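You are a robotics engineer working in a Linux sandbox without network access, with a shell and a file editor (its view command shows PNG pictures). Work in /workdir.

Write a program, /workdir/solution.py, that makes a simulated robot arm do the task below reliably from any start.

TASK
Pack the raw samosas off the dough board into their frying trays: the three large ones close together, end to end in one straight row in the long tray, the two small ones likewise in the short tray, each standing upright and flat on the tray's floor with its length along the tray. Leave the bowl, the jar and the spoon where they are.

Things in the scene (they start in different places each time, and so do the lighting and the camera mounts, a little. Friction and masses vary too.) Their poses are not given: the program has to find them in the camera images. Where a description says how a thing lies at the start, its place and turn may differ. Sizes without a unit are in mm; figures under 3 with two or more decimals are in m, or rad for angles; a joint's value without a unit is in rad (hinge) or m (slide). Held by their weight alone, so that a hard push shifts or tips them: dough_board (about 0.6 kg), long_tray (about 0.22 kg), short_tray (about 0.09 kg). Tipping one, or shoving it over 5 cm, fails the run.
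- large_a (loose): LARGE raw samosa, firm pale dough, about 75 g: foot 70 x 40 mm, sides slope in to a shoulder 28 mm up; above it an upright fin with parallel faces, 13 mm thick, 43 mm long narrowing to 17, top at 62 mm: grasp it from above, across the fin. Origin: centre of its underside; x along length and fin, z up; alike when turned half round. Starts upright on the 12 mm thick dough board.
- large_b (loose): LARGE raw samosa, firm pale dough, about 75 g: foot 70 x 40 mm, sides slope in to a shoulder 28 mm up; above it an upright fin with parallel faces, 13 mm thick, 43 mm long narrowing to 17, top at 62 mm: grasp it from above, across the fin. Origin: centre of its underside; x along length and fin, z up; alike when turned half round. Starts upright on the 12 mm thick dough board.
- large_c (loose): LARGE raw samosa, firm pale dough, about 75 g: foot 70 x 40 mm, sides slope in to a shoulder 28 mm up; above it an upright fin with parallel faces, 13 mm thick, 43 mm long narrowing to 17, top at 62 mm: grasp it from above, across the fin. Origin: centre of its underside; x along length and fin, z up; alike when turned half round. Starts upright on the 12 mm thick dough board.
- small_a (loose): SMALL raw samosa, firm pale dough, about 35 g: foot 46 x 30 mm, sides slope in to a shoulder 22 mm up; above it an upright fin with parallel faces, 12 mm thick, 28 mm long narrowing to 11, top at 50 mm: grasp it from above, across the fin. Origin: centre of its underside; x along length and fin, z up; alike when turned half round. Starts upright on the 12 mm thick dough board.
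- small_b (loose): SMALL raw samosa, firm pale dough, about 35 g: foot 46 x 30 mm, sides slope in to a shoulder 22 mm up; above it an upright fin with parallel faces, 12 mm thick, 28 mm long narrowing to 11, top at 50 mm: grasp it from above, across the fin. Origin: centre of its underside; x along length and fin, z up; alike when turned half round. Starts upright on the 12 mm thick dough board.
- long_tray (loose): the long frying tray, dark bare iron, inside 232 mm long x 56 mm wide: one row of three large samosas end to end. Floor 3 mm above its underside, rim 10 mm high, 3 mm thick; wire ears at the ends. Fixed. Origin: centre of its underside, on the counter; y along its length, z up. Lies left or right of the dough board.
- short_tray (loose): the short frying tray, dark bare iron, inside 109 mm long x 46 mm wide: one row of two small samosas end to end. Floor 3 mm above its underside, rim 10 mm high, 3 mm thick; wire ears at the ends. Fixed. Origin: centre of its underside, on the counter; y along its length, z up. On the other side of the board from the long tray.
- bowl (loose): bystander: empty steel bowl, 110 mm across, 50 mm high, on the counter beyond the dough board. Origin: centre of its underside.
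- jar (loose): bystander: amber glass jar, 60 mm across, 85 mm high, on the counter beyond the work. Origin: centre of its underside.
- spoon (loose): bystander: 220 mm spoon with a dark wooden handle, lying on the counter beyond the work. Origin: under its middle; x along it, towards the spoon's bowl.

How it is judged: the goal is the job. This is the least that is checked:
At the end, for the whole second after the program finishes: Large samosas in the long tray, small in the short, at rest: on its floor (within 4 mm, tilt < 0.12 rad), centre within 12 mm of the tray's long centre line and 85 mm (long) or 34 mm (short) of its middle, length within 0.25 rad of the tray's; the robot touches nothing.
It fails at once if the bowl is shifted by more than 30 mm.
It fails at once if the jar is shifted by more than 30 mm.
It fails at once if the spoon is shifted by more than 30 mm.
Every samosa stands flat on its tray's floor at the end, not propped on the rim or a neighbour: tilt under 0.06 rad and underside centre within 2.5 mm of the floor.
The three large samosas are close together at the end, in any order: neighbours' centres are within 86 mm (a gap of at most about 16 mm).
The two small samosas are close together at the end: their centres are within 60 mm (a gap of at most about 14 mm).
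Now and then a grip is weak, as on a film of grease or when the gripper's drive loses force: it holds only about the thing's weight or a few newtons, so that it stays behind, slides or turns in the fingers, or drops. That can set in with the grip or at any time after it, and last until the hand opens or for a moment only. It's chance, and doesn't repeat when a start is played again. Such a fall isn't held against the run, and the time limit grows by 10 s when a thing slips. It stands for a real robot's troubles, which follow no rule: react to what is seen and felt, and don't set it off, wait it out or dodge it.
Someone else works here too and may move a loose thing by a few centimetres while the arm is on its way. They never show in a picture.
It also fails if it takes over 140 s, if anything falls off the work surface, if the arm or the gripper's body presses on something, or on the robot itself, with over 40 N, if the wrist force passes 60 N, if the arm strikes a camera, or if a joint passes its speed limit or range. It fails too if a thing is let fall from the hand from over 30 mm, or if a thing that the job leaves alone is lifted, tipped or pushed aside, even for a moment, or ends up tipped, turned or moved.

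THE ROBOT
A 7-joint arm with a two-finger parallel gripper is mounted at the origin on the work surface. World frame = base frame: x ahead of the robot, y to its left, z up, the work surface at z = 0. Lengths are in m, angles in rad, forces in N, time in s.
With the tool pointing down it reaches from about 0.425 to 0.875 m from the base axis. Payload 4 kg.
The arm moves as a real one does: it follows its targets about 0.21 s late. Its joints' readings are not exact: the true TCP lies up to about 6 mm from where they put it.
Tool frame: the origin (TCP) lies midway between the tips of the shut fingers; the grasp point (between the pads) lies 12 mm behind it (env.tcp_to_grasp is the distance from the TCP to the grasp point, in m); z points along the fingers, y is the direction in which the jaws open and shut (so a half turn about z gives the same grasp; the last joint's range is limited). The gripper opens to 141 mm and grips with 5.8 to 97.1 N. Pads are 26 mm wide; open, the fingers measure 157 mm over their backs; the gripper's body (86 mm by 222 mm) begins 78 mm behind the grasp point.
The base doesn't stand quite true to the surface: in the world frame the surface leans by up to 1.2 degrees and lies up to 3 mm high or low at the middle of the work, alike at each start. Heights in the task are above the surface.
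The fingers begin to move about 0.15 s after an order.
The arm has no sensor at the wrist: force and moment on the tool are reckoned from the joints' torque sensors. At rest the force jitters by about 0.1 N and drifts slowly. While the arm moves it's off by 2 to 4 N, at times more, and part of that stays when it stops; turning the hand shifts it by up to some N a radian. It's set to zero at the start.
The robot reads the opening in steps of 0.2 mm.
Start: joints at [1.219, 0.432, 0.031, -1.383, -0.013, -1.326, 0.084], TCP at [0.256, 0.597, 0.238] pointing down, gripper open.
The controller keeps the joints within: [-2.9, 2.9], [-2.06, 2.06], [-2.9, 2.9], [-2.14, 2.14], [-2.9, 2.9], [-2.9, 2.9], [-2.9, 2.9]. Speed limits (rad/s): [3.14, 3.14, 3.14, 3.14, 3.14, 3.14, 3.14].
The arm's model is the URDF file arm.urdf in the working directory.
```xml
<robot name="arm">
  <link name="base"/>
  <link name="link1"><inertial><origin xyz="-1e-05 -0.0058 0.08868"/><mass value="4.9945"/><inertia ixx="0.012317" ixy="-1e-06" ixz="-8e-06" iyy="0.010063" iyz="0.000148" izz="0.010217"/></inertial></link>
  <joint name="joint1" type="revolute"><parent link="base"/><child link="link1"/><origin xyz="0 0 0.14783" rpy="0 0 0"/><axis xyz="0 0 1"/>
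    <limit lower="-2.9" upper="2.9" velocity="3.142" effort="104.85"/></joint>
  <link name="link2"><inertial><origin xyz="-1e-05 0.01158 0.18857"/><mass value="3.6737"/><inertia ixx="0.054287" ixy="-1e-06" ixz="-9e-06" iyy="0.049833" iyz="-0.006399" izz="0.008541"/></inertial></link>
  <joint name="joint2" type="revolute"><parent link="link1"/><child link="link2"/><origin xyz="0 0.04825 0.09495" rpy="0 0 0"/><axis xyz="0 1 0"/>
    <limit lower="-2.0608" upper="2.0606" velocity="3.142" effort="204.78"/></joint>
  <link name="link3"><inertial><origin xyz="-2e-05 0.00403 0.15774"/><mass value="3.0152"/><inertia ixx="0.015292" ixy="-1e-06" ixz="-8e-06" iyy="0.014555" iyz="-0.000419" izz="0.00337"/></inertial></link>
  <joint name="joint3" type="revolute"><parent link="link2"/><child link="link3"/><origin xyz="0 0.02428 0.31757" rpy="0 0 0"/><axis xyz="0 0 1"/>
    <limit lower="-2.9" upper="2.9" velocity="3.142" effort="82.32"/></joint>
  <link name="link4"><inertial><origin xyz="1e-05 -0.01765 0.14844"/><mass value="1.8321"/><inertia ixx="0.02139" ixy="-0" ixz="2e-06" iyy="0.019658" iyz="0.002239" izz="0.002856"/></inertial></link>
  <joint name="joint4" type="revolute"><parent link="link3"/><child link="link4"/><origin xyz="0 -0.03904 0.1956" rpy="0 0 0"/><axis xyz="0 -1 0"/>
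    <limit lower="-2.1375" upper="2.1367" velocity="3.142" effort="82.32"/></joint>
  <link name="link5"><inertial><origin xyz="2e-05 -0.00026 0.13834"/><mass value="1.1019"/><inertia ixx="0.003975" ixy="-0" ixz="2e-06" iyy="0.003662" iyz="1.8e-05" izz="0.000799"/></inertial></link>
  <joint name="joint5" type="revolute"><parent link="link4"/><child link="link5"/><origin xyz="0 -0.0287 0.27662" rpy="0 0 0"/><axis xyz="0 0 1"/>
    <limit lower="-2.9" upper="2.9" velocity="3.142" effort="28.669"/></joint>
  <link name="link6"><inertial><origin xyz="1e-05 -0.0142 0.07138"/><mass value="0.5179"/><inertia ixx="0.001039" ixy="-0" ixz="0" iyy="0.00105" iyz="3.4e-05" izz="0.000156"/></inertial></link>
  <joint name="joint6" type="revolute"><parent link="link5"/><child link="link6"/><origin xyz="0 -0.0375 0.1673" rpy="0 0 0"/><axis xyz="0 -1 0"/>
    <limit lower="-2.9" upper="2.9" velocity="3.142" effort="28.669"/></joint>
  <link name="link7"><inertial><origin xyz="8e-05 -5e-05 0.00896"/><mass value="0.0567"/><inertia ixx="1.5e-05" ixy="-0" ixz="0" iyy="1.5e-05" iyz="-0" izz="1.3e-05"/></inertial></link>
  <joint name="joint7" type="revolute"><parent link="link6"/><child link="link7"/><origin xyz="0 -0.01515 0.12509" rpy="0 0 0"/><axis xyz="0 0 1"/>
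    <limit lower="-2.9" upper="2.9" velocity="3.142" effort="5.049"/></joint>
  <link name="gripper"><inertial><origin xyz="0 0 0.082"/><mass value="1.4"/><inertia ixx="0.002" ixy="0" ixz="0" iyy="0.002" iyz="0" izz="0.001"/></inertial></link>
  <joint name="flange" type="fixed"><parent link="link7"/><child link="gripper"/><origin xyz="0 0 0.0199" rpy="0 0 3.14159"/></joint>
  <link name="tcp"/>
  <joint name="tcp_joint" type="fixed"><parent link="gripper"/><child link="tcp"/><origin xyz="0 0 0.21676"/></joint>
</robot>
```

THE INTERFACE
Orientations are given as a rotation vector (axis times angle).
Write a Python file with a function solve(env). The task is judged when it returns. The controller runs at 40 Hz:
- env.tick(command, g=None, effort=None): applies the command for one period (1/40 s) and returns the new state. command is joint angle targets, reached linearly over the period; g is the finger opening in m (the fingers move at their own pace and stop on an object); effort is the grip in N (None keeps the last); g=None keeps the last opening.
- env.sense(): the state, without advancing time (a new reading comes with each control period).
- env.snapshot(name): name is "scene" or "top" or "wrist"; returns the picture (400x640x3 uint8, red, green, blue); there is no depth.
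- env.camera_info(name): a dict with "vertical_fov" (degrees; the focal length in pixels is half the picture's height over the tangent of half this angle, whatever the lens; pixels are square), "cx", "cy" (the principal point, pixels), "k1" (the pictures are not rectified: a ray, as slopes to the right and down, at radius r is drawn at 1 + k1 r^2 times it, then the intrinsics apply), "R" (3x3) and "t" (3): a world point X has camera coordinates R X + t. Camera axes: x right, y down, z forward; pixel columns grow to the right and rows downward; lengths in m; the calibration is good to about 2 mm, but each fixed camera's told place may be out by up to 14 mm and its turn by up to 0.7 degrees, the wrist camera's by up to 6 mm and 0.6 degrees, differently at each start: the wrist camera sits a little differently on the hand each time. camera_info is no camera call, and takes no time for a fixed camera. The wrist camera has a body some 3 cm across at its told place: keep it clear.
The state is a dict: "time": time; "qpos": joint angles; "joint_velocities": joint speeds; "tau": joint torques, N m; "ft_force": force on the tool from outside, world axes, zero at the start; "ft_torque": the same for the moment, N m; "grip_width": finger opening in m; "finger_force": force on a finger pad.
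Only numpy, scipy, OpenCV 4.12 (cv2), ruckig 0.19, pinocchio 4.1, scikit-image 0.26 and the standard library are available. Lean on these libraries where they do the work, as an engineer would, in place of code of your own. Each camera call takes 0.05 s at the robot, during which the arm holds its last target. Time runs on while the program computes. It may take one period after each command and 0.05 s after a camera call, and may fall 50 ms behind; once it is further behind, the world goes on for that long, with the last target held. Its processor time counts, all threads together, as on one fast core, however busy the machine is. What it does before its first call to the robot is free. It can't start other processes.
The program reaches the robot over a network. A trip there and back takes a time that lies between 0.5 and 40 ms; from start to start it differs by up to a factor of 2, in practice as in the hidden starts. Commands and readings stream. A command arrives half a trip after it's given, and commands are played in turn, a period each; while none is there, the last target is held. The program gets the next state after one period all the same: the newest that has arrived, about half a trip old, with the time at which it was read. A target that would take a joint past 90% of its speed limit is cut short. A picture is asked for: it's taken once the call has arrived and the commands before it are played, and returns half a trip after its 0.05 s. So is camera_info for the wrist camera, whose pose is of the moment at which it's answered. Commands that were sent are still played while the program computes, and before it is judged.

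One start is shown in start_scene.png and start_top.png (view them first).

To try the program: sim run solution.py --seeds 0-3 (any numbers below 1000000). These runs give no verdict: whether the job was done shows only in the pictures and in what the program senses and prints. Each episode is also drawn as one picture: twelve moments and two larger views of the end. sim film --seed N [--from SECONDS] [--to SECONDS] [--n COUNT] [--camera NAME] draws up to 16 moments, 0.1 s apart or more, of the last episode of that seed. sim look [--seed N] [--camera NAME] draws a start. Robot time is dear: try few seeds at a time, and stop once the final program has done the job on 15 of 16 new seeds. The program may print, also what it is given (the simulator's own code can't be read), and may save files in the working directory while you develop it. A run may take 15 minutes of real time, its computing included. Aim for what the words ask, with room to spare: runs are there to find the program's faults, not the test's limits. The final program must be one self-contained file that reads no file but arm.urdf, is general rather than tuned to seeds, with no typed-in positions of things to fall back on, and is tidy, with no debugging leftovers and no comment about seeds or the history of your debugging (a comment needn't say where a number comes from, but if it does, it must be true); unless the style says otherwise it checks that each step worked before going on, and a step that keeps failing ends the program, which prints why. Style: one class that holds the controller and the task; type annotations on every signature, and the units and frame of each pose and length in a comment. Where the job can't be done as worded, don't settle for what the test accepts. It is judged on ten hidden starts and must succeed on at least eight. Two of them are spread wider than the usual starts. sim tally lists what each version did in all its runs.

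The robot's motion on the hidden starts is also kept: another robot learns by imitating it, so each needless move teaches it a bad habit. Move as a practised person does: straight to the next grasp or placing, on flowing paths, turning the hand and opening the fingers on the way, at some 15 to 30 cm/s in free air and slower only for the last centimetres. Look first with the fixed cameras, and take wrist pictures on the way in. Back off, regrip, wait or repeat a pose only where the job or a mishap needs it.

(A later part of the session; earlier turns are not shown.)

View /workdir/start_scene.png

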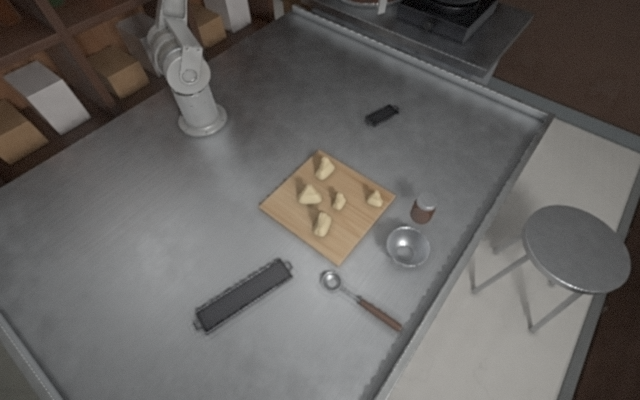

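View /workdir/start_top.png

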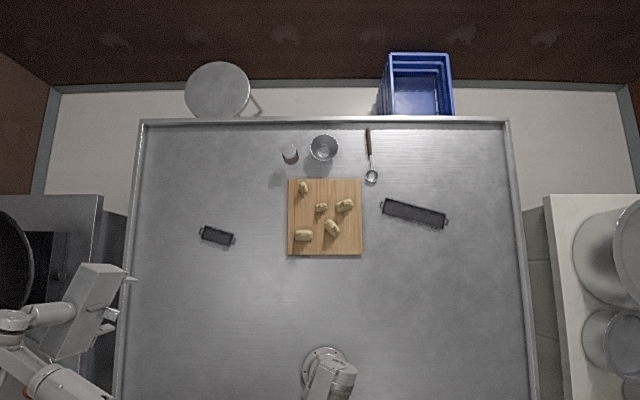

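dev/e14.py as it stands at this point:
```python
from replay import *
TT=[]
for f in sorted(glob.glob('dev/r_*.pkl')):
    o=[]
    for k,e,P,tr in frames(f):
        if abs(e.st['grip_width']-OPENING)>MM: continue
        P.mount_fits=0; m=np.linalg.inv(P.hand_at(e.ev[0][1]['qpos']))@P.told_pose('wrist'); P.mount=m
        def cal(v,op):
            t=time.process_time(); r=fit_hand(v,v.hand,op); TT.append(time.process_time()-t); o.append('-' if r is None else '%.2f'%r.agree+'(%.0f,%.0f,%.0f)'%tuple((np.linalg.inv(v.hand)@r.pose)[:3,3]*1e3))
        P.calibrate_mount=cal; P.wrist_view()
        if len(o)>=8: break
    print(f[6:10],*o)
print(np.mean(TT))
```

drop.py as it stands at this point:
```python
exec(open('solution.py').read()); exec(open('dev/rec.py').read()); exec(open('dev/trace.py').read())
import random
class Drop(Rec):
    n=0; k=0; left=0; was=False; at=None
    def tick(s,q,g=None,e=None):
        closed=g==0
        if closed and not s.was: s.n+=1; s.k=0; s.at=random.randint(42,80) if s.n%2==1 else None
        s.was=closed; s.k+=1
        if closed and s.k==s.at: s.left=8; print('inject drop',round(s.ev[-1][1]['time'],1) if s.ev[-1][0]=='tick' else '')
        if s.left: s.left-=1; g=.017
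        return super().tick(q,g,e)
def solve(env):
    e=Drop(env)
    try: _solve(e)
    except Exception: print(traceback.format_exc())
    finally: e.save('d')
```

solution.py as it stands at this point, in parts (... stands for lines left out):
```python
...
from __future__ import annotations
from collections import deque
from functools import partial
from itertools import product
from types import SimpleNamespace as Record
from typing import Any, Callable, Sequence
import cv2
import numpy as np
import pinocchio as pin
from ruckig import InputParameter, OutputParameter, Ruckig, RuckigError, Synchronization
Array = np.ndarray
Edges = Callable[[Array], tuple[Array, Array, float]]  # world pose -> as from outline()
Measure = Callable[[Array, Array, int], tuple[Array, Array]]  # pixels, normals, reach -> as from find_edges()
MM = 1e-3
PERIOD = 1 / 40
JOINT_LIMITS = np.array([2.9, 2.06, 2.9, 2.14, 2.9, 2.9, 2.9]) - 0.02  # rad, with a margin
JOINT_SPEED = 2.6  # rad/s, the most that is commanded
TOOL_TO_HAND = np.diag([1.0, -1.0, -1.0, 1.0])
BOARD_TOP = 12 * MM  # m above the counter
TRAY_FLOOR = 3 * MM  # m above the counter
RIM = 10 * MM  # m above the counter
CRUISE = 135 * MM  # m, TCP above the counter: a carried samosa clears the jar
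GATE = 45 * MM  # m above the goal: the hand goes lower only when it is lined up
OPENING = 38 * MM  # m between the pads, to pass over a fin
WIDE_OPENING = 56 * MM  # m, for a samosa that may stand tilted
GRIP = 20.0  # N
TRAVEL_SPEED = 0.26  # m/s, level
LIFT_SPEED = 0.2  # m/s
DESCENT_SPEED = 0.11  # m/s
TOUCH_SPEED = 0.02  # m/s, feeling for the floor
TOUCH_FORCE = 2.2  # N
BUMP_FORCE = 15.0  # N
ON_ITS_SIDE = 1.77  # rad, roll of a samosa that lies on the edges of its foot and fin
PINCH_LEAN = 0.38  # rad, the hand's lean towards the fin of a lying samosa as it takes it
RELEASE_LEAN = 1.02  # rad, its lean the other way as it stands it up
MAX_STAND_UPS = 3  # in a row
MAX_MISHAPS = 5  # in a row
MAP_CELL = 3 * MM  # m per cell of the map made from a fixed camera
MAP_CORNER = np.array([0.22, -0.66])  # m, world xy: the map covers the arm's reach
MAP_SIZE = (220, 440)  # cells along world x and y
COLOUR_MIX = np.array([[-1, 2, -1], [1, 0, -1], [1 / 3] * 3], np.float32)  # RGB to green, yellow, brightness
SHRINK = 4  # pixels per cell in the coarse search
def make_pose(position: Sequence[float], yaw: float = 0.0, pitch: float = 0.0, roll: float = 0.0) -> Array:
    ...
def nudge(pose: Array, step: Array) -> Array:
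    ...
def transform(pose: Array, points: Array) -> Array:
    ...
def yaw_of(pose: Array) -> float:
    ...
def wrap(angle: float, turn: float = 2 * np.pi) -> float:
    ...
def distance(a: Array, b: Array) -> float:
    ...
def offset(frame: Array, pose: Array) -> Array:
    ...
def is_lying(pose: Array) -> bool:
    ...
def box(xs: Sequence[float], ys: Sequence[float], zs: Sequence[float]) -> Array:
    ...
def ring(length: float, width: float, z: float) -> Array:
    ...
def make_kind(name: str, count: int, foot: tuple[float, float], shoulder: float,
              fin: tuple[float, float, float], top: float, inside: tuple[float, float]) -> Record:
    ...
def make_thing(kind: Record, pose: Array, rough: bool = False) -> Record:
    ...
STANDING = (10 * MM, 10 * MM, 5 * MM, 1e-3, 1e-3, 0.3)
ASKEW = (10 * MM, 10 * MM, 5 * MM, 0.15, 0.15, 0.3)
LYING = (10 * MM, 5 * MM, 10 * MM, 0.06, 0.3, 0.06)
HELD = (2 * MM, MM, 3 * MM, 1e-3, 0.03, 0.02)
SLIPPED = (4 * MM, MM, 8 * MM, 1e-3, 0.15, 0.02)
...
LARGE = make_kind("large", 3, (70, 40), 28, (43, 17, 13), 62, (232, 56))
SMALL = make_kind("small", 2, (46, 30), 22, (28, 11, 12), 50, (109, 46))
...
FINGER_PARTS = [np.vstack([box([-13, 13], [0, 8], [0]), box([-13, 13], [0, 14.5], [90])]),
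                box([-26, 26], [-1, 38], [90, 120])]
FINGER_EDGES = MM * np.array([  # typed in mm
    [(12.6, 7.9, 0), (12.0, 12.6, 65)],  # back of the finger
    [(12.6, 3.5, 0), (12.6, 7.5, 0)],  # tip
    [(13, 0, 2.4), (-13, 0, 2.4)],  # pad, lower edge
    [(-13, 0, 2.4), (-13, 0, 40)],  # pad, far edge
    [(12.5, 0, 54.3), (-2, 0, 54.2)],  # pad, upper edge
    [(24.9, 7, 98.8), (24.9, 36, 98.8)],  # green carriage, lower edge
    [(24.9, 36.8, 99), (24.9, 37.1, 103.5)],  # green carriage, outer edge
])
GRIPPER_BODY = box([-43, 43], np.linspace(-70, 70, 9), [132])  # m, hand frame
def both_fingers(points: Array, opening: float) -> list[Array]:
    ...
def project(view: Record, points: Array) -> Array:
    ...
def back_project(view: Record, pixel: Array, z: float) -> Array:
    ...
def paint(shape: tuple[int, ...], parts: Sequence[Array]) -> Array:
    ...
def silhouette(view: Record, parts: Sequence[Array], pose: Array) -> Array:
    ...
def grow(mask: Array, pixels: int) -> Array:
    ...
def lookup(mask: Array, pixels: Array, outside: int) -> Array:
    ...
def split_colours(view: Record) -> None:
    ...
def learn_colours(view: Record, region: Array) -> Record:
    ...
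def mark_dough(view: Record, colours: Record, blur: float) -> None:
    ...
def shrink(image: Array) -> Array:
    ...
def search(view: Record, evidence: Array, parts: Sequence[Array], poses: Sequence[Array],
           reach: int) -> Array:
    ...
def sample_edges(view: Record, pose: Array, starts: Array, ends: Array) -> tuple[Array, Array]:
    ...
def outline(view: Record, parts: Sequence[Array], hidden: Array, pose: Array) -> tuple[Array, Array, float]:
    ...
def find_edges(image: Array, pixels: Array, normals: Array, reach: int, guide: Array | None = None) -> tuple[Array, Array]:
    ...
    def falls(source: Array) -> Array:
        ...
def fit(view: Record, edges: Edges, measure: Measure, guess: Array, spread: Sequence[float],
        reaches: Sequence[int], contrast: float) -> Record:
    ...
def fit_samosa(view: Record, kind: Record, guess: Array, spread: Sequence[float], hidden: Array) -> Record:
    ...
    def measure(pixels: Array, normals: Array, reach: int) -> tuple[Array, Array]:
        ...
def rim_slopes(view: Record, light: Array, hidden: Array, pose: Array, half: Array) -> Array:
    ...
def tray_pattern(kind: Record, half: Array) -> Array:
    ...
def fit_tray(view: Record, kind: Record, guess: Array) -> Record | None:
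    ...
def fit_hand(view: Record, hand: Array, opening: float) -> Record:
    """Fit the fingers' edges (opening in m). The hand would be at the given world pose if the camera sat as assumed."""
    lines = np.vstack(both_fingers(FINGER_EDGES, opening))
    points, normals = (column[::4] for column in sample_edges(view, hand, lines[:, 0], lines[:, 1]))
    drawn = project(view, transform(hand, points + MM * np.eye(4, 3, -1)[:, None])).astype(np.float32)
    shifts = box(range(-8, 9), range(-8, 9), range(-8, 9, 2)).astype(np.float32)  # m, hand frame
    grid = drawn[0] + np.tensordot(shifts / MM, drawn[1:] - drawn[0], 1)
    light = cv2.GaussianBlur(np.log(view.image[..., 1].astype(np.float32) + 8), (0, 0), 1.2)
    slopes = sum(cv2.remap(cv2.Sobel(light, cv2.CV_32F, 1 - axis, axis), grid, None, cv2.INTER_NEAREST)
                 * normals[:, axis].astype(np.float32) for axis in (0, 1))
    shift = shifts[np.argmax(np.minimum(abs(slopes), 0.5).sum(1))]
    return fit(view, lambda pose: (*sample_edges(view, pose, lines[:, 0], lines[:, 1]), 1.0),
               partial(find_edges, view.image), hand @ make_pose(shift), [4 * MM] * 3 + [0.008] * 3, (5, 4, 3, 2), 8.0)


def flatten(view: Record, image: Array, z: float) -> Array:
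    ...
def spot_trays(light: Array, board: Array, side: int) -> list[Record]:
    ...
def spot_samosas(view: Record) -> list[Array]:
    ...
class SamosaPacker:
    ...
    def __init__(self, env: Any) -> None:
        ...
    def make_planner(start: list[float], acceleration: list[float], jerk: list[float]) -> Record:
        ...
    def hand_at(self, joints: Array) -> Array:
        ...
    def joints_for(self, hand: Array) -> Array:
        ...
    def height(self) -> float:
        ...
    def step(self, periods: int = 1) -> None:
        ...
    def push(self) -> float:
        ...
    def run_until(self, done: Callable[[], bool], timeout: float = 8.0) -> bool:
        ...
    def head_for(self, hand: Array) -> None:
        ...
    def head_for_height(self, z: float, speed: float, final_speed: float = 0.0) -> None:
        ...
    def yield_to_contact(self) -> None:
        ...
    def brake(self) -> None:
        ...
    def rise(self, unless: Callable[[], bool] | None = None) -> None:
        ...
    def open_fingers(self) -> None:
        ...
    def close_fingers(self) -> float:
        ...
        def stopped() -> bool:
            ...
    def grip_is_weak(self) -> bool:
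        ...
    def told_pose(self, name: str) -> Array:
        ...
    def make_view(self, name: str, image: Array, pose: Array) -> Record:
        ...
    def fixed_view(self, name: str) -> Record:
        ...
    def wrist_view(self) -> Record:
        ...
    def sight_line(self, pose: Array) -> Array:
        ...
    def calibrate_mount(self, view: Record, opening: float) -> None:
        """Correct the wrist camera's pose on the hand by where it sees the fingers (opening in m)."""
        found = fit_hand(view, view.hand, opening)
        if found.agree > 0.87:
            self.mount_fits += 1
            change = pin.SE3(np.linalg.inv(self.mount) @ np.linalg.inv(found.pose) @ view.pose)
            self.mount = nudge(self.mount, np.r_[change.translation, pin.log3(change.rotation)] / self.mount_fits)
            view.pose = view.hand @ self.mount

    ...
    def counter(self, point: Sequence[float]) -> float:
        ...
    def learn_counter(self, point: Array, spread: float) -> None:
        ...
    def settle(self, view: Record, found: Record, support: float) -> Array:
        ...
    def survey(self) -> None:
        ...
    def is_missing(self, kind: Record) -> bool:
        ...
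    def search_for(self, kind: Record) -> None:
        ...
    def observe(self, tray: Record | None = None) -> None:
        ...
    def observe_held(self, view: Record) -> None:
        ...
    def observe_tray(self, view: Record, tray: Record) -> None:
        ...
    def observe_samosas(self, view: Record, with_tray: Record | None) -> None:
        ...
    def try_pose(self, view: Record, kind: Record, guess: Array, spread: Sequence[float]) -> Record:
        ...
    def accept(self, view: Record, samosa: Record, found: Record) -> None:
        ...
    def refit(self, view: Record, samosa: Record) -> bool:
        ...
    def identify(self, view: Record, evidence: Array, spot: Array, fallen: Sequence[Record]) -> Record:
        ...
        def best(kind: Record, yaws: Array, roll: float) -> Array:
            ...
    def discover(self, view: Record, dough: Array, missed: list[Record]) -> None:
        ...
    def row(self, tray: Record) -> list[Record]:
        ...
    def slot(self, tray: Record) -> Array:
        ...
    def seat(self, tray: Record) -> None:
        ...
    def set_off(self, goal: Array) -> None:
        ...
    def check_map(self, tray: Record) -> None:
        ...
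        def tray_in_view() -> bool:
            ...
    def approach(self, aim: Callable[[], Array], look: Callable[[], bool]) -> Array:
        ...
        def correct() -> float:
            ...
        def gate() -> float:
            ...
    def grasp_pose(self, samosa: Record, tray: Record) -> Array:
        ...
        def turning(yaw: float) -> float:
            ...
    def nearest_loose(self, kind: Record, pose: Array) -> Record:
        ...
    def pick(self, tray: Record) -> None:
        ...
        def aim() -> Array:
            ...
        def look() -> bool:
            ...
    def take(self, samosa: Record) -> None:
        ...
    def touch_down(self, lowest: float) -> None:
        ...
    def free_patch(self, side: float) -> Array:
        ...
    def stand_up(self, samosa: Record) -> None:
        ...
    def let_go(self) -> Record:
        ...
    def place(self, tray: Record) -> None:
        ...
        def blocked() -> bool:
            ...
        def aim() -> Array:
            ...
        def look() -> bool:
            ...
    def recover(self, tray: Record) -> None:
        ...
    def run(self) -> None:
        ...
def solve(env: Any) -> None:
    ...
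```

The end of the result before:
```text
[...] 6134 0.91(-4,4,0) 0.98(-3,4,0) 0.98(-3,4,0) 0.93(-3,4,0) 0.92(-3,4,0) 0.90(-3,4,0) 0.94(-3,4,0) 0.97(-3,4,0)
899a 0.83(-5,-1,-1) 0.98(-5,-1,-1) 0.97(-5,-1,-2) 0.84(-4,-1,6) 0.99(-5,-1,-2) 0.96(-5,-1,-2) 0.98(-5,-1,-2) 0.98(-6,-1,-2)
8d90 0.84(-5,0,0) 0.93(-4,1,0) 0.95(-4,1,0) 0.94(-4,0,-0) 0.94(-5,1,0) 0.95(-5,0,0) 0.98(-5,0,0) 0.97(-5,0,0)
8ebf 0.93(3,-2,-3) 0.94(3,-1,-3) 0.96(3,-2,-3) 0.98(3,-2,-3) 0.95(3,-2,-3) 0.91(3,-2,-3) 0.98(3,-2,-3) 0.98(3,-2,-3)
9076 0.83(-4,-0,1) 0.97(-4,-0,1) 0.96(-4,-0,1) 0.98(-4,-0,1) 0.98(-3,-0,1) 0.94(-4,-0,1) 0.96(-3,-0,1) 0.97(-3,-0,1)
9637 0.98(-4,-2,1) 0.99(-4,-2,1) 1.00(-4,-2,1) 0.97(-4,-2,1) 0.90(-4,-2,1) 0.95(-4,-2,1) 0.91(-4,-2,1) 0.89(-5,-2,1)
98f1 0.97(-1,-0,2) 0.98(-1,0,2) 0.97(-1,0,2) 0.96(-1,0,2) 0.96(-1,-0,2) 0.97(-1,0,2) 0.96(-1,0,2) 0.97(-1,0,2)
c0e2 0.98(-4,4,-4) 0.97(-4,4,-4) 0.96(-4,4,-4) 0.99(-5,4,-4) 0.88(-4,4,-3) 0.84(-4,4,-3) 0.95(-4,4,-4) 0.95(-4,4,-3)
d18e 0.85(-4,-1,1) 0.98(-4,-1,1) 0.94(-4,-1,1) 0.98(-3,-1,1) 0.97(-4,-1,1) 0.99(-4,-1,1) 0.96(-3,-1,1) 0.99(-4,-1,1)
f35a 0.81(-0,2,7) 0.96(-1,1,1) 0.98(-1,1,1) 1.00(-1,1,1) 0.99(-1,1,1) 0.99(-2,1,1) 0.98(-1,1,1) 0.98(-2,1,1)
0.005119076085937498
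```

```bash
cd /workdir && python3 - <<'E'
s=open('solution.py').read()
def rep(a,b):
    global s
    assert s.count(a)==1,a
    s=s.replace(a,b)
rep("(column[::4] for column in sample_edges","(column[::3] for column in sample_edges")
rep('''    shifts = box(range(-8, 9), range(-8, 9), range(-8, 9, 2)).astype(np.float32)  # m, hand frame
    grid = drawn[0] + np.tensordot(shifts / MM, drawn[1:] - drawn[0], 1)
''','''    shifts = box(*[range(-7, 8)] * 3).astype(np.float32)  # m, hand frame
    grid = drawn[0] + np.einsum("sk,kpc->spc", shifts / MM, drawn[1:] - drawn[0])
''')
rep("if found.agree > 0.87:","if found.agree > 0.89:")
open('solution.py','w').write(s)
E
python3 dev/e14.py | cut -c1-140
```

```text
1444 0.93(-1,-3,1) 0.97(-1,-3,1) 0.98(-0,-3,1) 0.98(-0,-3,1) 0.97(-1,-3,1) 0.99(-1,-3,1) 0.96(-0,-3,1) 0.97(-1,-3,1)
15ac 0.94(0,0,-5) 0.98(0,-0,-5) 0.98(0,-0,-6) 0.99(0,-0,-6) 0.94(0,-0,-5) 0.96(0,-0,-5) 1.00(0,-0,-6) 1.00(0,-0,-5)
21bb 0.97(1,1,-1) 0.98(1,1,-1) 0.95(1,1,-1) 0.97(1,1,-1) 0.93(1,1,-1) 0.97(2,1,-0) 0.95(2,1,-1) 0.93(1,1,-1)
2e97 0.96(-1,-2,3) 0.97(-1,-2,3) 0.97(-1,-2,4) 0.96(-1,-2,4) 0.95(-1,-2,4) 1.00(-1,-2,4) 0.91(-1,-2,3) 0.96(-1,-2,3)
3384 0.98(-3,2,1) 0.97(-2,2,1) 0.98(-3,2,1) 0.80(-2,2,8) 0.95(-2,2,1) 0.98(-3,2,1) 0.96(-3,2,1) 0.97(-3,2,0)
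4676 0.96(-3,-3,-1) 0.89(-3,-3,-1) 0.94(-3,-3,-1) 0.94(-3,-3,-1) 0.93(-3,-3,-1) 0.95(-4,-3,-1) 0.97(-4,-3,-1) 0.98(-4,-3,-1)
6134 0.91(-3,4,0) 0.98(-3,4,0) 0.98(-3,4,0) 0.93(-3,4,0) 0.92(-3,4,0) 0.90(-3,4,0) 0.94(-3,4,0) 0.96(-3,4,0)
899a 0.83(-5,-1,-1) 0.98(-5,-1,-1) 0.97(-5,-1,-2) 0.95(-5,-1,-1) 0.99(-5,-1,-2) 0.97(-5,-1,-2) 0.98(-5,-1,-2) 0.98(-6,-1,-2)
8d90 0.83(-5,0,0) 0.93(-4,1,0) 0.95(-4,1,0) 0.94(-4,0,-0) 0.94(-5,1,0) 0.95(-5,0,-0) 0.97(-5,0,0) 0.97(-5,0,0)
8ebf 0.92(3,-2,-3) 0.94(3,-1,-3) 0.95(3,-2,-3) 0.98(3,-2,-3) 0.95(3,-2,-3) 0.91(3,-2,-3) 0.98(3,-2,-3) 0.98(3,-2,-3)
9076 0.83(-4,-0,1) 0.97(-4,-0,1) 0.96(-4,-0,1) 0.98(-4,-0,1) 0.98(-3,-0,1) 0.94(-4,-0,1) 0.96(-3,-0,1) 0.97(-3,-0,1)
9637 0.98(-4,-2,1) 0.99(-4,-2,1) 1.00(-4,-2,1) 0.97(-4,-2,1) 0.90(-4,-2,1) 0.95(-4,-2,1) 0.90(-4,-2,1) 0.89(-5,-2,1)
98f1 0.97(-1,-0,2) 0.98(-1,0,2) 0.97(-1,0,2) 0.96(-1,0,2) 0.96(-1,-0,2) 0.97(-1,0,2) 0.96(-1,0,2) 0.97(-1,0,2)
c0e2 0.98(-4,4,-4) 0.97(-4,4,-4) 0.96(-4,4,-4) 0.99(-5,4,-4) 0.89(-4,4,-3) 0.85(-4,4,-3) 0.95(-4,4,-4) 0.95(-4,4,-3)
d18e 0.85(-4,-1,1) 0.98(-4,-1,1) 0.94(-4,-1,1) 0.98(-3,-1,1) 0.97(-4,-1,1) 0.99(-4,-1,1) 0.96(-3,-1,1) 0.99(-4,-1,1)
f35a 0.96(-1,1,1) 0.96(-1,1,1) 0.98(-1,1,1) 0.99(-1,1,1) 0.99(-1,1,1) 0.99(-2,1,1) 0.98(-1,1,1) 0.98(-2,1,1)
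0.006722990593749987
```

```bash
cd /workdir && cp solution.py dev/v8.py; md5sum solution.py; sim run solution.py --seeds 1000-1003
```

```text
a43b97a500f3ff8530d507909eb87a5f  solution.py
seed 1000: ran (42.84 s, 0.07 s of it while the program computed)
  peaks (forces smoothed over 0.04 s; joint_speed as a share of its limit): {'wrist_N': 12.76, 'joint_speed': 0.39}; upsets: ['long_tray was moved 30 mm at 1.2 s']
  printed:
    All five samosas are packed.
seed 1001: ran (46.58 s, 0.07 s of it while the program computed)
  peaks (forces smoothed over 0.04 s; joint_speed as a share of its limit): {'wrist_N': 12.45, 'joint_speed': 0.25}; upsets: ['long_tray was moved 31 mm at 1.7 s']
  printed:
    38.7 s: the grip is weak
    All five samosas are packed.
seed 1002: ran (41.16 s, 0.08 s of it while the program computed)
  peaks (forces smoothed over 0.04 s; joint_speed as a share of its limit): {'wrist_N': 18.07, 'joint_speed': 0.29}
  printed:
    All five samosas are packed.
seed 1003: ran (41.6 s, 0.08 s of it while the program computed)
  peaks (forces smoothed over 0.04 s; joint_speed as a share of its limit): {'wrist_N': 18.09, 'joint_speed': 0.35}; upsets: ['long_tray was moved 34 mm at 1.2 s']
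  printed:
    All five samosas are packed.
seed 1000 drawn, picture: /workdir/pics/film_41_1000.png
seed 1001 drawn, picture: /workdir/pics/film_41_1001.png
seed 1002 drawn, picture: /workdir/pics/film_41_1002.png
seed 1003 drawn, picture: /workdir/pics/film_41_1003.png
4 run
```

```bash
cd /workdir && cat > dev/ends.py <<'E'
import cv2,sys,numpy as np
T=[]
for f in sys.argv[1:]:
    im=cv2.imread(f); a=cv2.resize(im[675:1025,170:450],(320,400)); b=cv2.resize(im[815:995,720:1110],(867,400),interpolation=cv2.INTER_CUBIC)
    o=np.hstack([a,b,cv2.resize(im[480:675,930:1200],(554,400),interpolation=cv2.INTER_CUBIC)]); cv2.putText(o,f.split('_')[-1],(5,40),0,.7,(0,255,255),2); T.append(o)
cv2.imwrite('dev/m.png',np.vstack(T))
E
python3 dev/ends.py pics/film_41_100[0-3].png
```

View /workdir/dev/m.png

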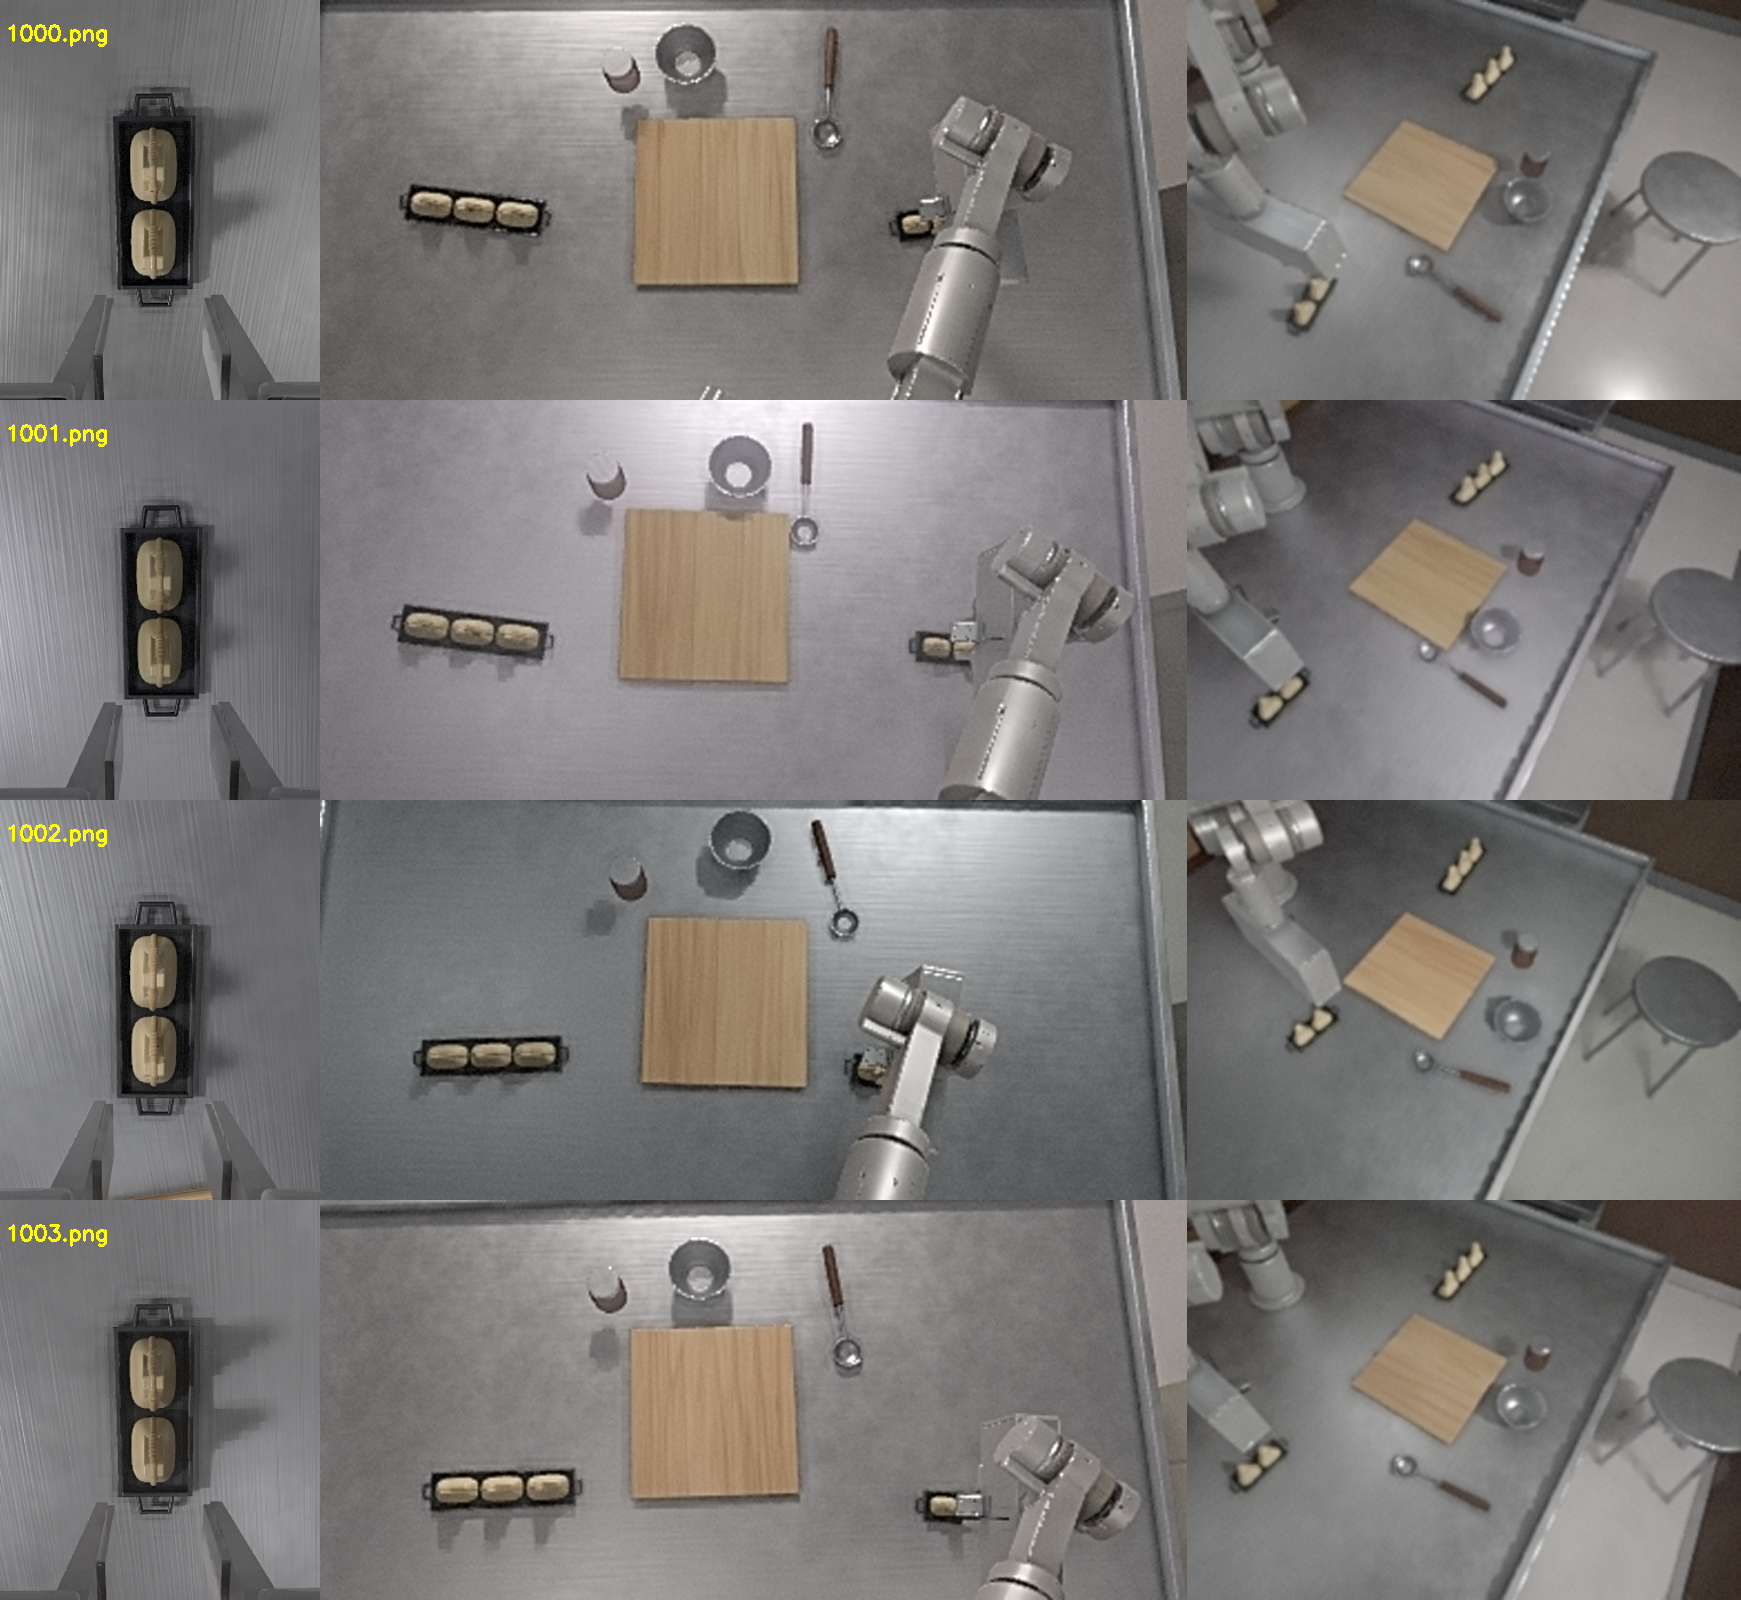

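```bash
cd /workdir && rm -f dev/VERB; sim run drop.py --seeds 103 | cut -c1-200; sim run solution.py --seeds 1004-1007
```

```text
seed 103: ran (116.44 s, 0.18 s of it while the program computed)
  peaks (forces smoothed over 0.04 s; joint_speed as a share of its limit): {'wrist_N': 28.63, 'joint_speed': 0.69}; upsets: ['long_tray was moved 18 mm at 6.0 s']
  printed:
    inject drop 6.0
    6.7 s: the samosa slipped out of the fingers
      touch t15.4 push 3.2 foot-floor 3.3 held [  0.2   0.1 -33. ] plane [-0.0009 -0.0033  0.    ] ff 20
    inject drop 19.7
    20.1 s: the samosa slipped out of the fingers
      touch t24.8 push 3.9 foot-floor 2.0 held [  1.    0.2 -32.9] plane [-0.0008 -0.0035  0.0026] ff 20
    inject drop 30.0
    30.6 s: the samosa slipped out of the fingers
      touch t37.1 push 5.3 foot-floor 1.7 held [  1.    0.2 -33.1] plane [-0.001  -0.0049  0.003 ] ff 20
    inject drop 41.1
    41.6 s: the samosa slipped out of the fingers
    46.0 s: the grip is weak
    inject drop 48.9
    49.6 s: the samosa slipped out of the fingers
      touch t57.6 push 8.6 foot-floor -0.3 held [  0.4   0.1 -27.3] plane [-0.0007 -0.0044  0.0025] ff 20
    inject drop 61.5
    62.0 s: the samosa slipped out of the fingers
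    inject drop 77.9
    78.4 s: the samosa slipped out of the fingers
    79.3 s: a small samosa is missing
    81.7 s: a small samosa is missing
    inject drop 98.2
    98.7 s: the samosa slipped out of the fingers
    inject drop 114.5
    115.0 s: the samosa slipped out of the fingers
       large [[75.1, -0.1, 0.002], [0.8, -1.0, 0.007], [-75.8, -1.2, 0.01]]
       small [[24.3, 3.5, 0.128]]
       mount 3 [ 87.    6.6 198.4]
    Stopped: the samosa slipped out of the fingers, after 6 tries
    log dev/d_46762d1c.pkl
seed 103 drawn, picture: /workdir/pics/film_42_103.png
1 run
seed 1004: ran (36.83 s, 0.07 s of it while the program computed)
  peaks (forces smoothed over 0.04 s; joint_speed as a share of its limit): {'wrist_N': 11.85, 'joint_speed': 0.34}; upsets: ['long_tray was moved 32 mm at 2.0 s']
  printed:
    26.8 s: the wrist camera could not make out the goal
    28.8 s: the wrist camera could not make out the goal
    30.9 s: the wrist camera could not make out the goal
    32.3 s: the wrist camera could not make out the goal
    34.1 s: the wrist camera could not make out the goal
    35.5 s: the wrist camera could not make out the goal
    Stopped: the wrist camera could not make out the goal, after 6 tries
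seed 1005: ran (44.68 s, 0.05 s of it while the program computed)
  peaks (forces smoothed over 0.04 s; joint_speed as a share of its limit): {'wrist_N': 42.89, 'joint_speed': 0.3}
  printed:
    35.3 s: the grip is weak
    35.8 s: the samosa slipped out of the fingers
    All five samosas are packed.
seed 1006: ran (41.87 s, 0.05 s of it while the program computed)
  peaks (forces smoothed over 0.04 s; joint_speed as a share of its limit): {'wrist_N': 10.99, 'joint_speed': 0.4}; upsets: ['long_tray was moved 27 mm at 20.5 s']
  printed:
    All five samosas are packed.
seed 1007: ran (46.03 s, 0.06 s of it while the program computed)
  peaks (forces smoothed over 0.04 s; joint_speed as a share of its limit): {'wrist_N': 14.58, 'joint_speed': 0.34}; upsets: ['long_tray was moved 19 mm at 22.9 s']
  printed:
    38.5 s: the grip is weak
    All five samosas are packed.
seed 1004 drawn, picture: /workdir/pics/film_46_1004.png
seed 1005 drawn, picture: /workdir/pics/film_46_1005.png
seed 1006 drawn, picture: /workdir/pics/film_46_1006.png
seed 1007 drawn, picture: /workdir/pics/film_46_1007.png
4 run
```

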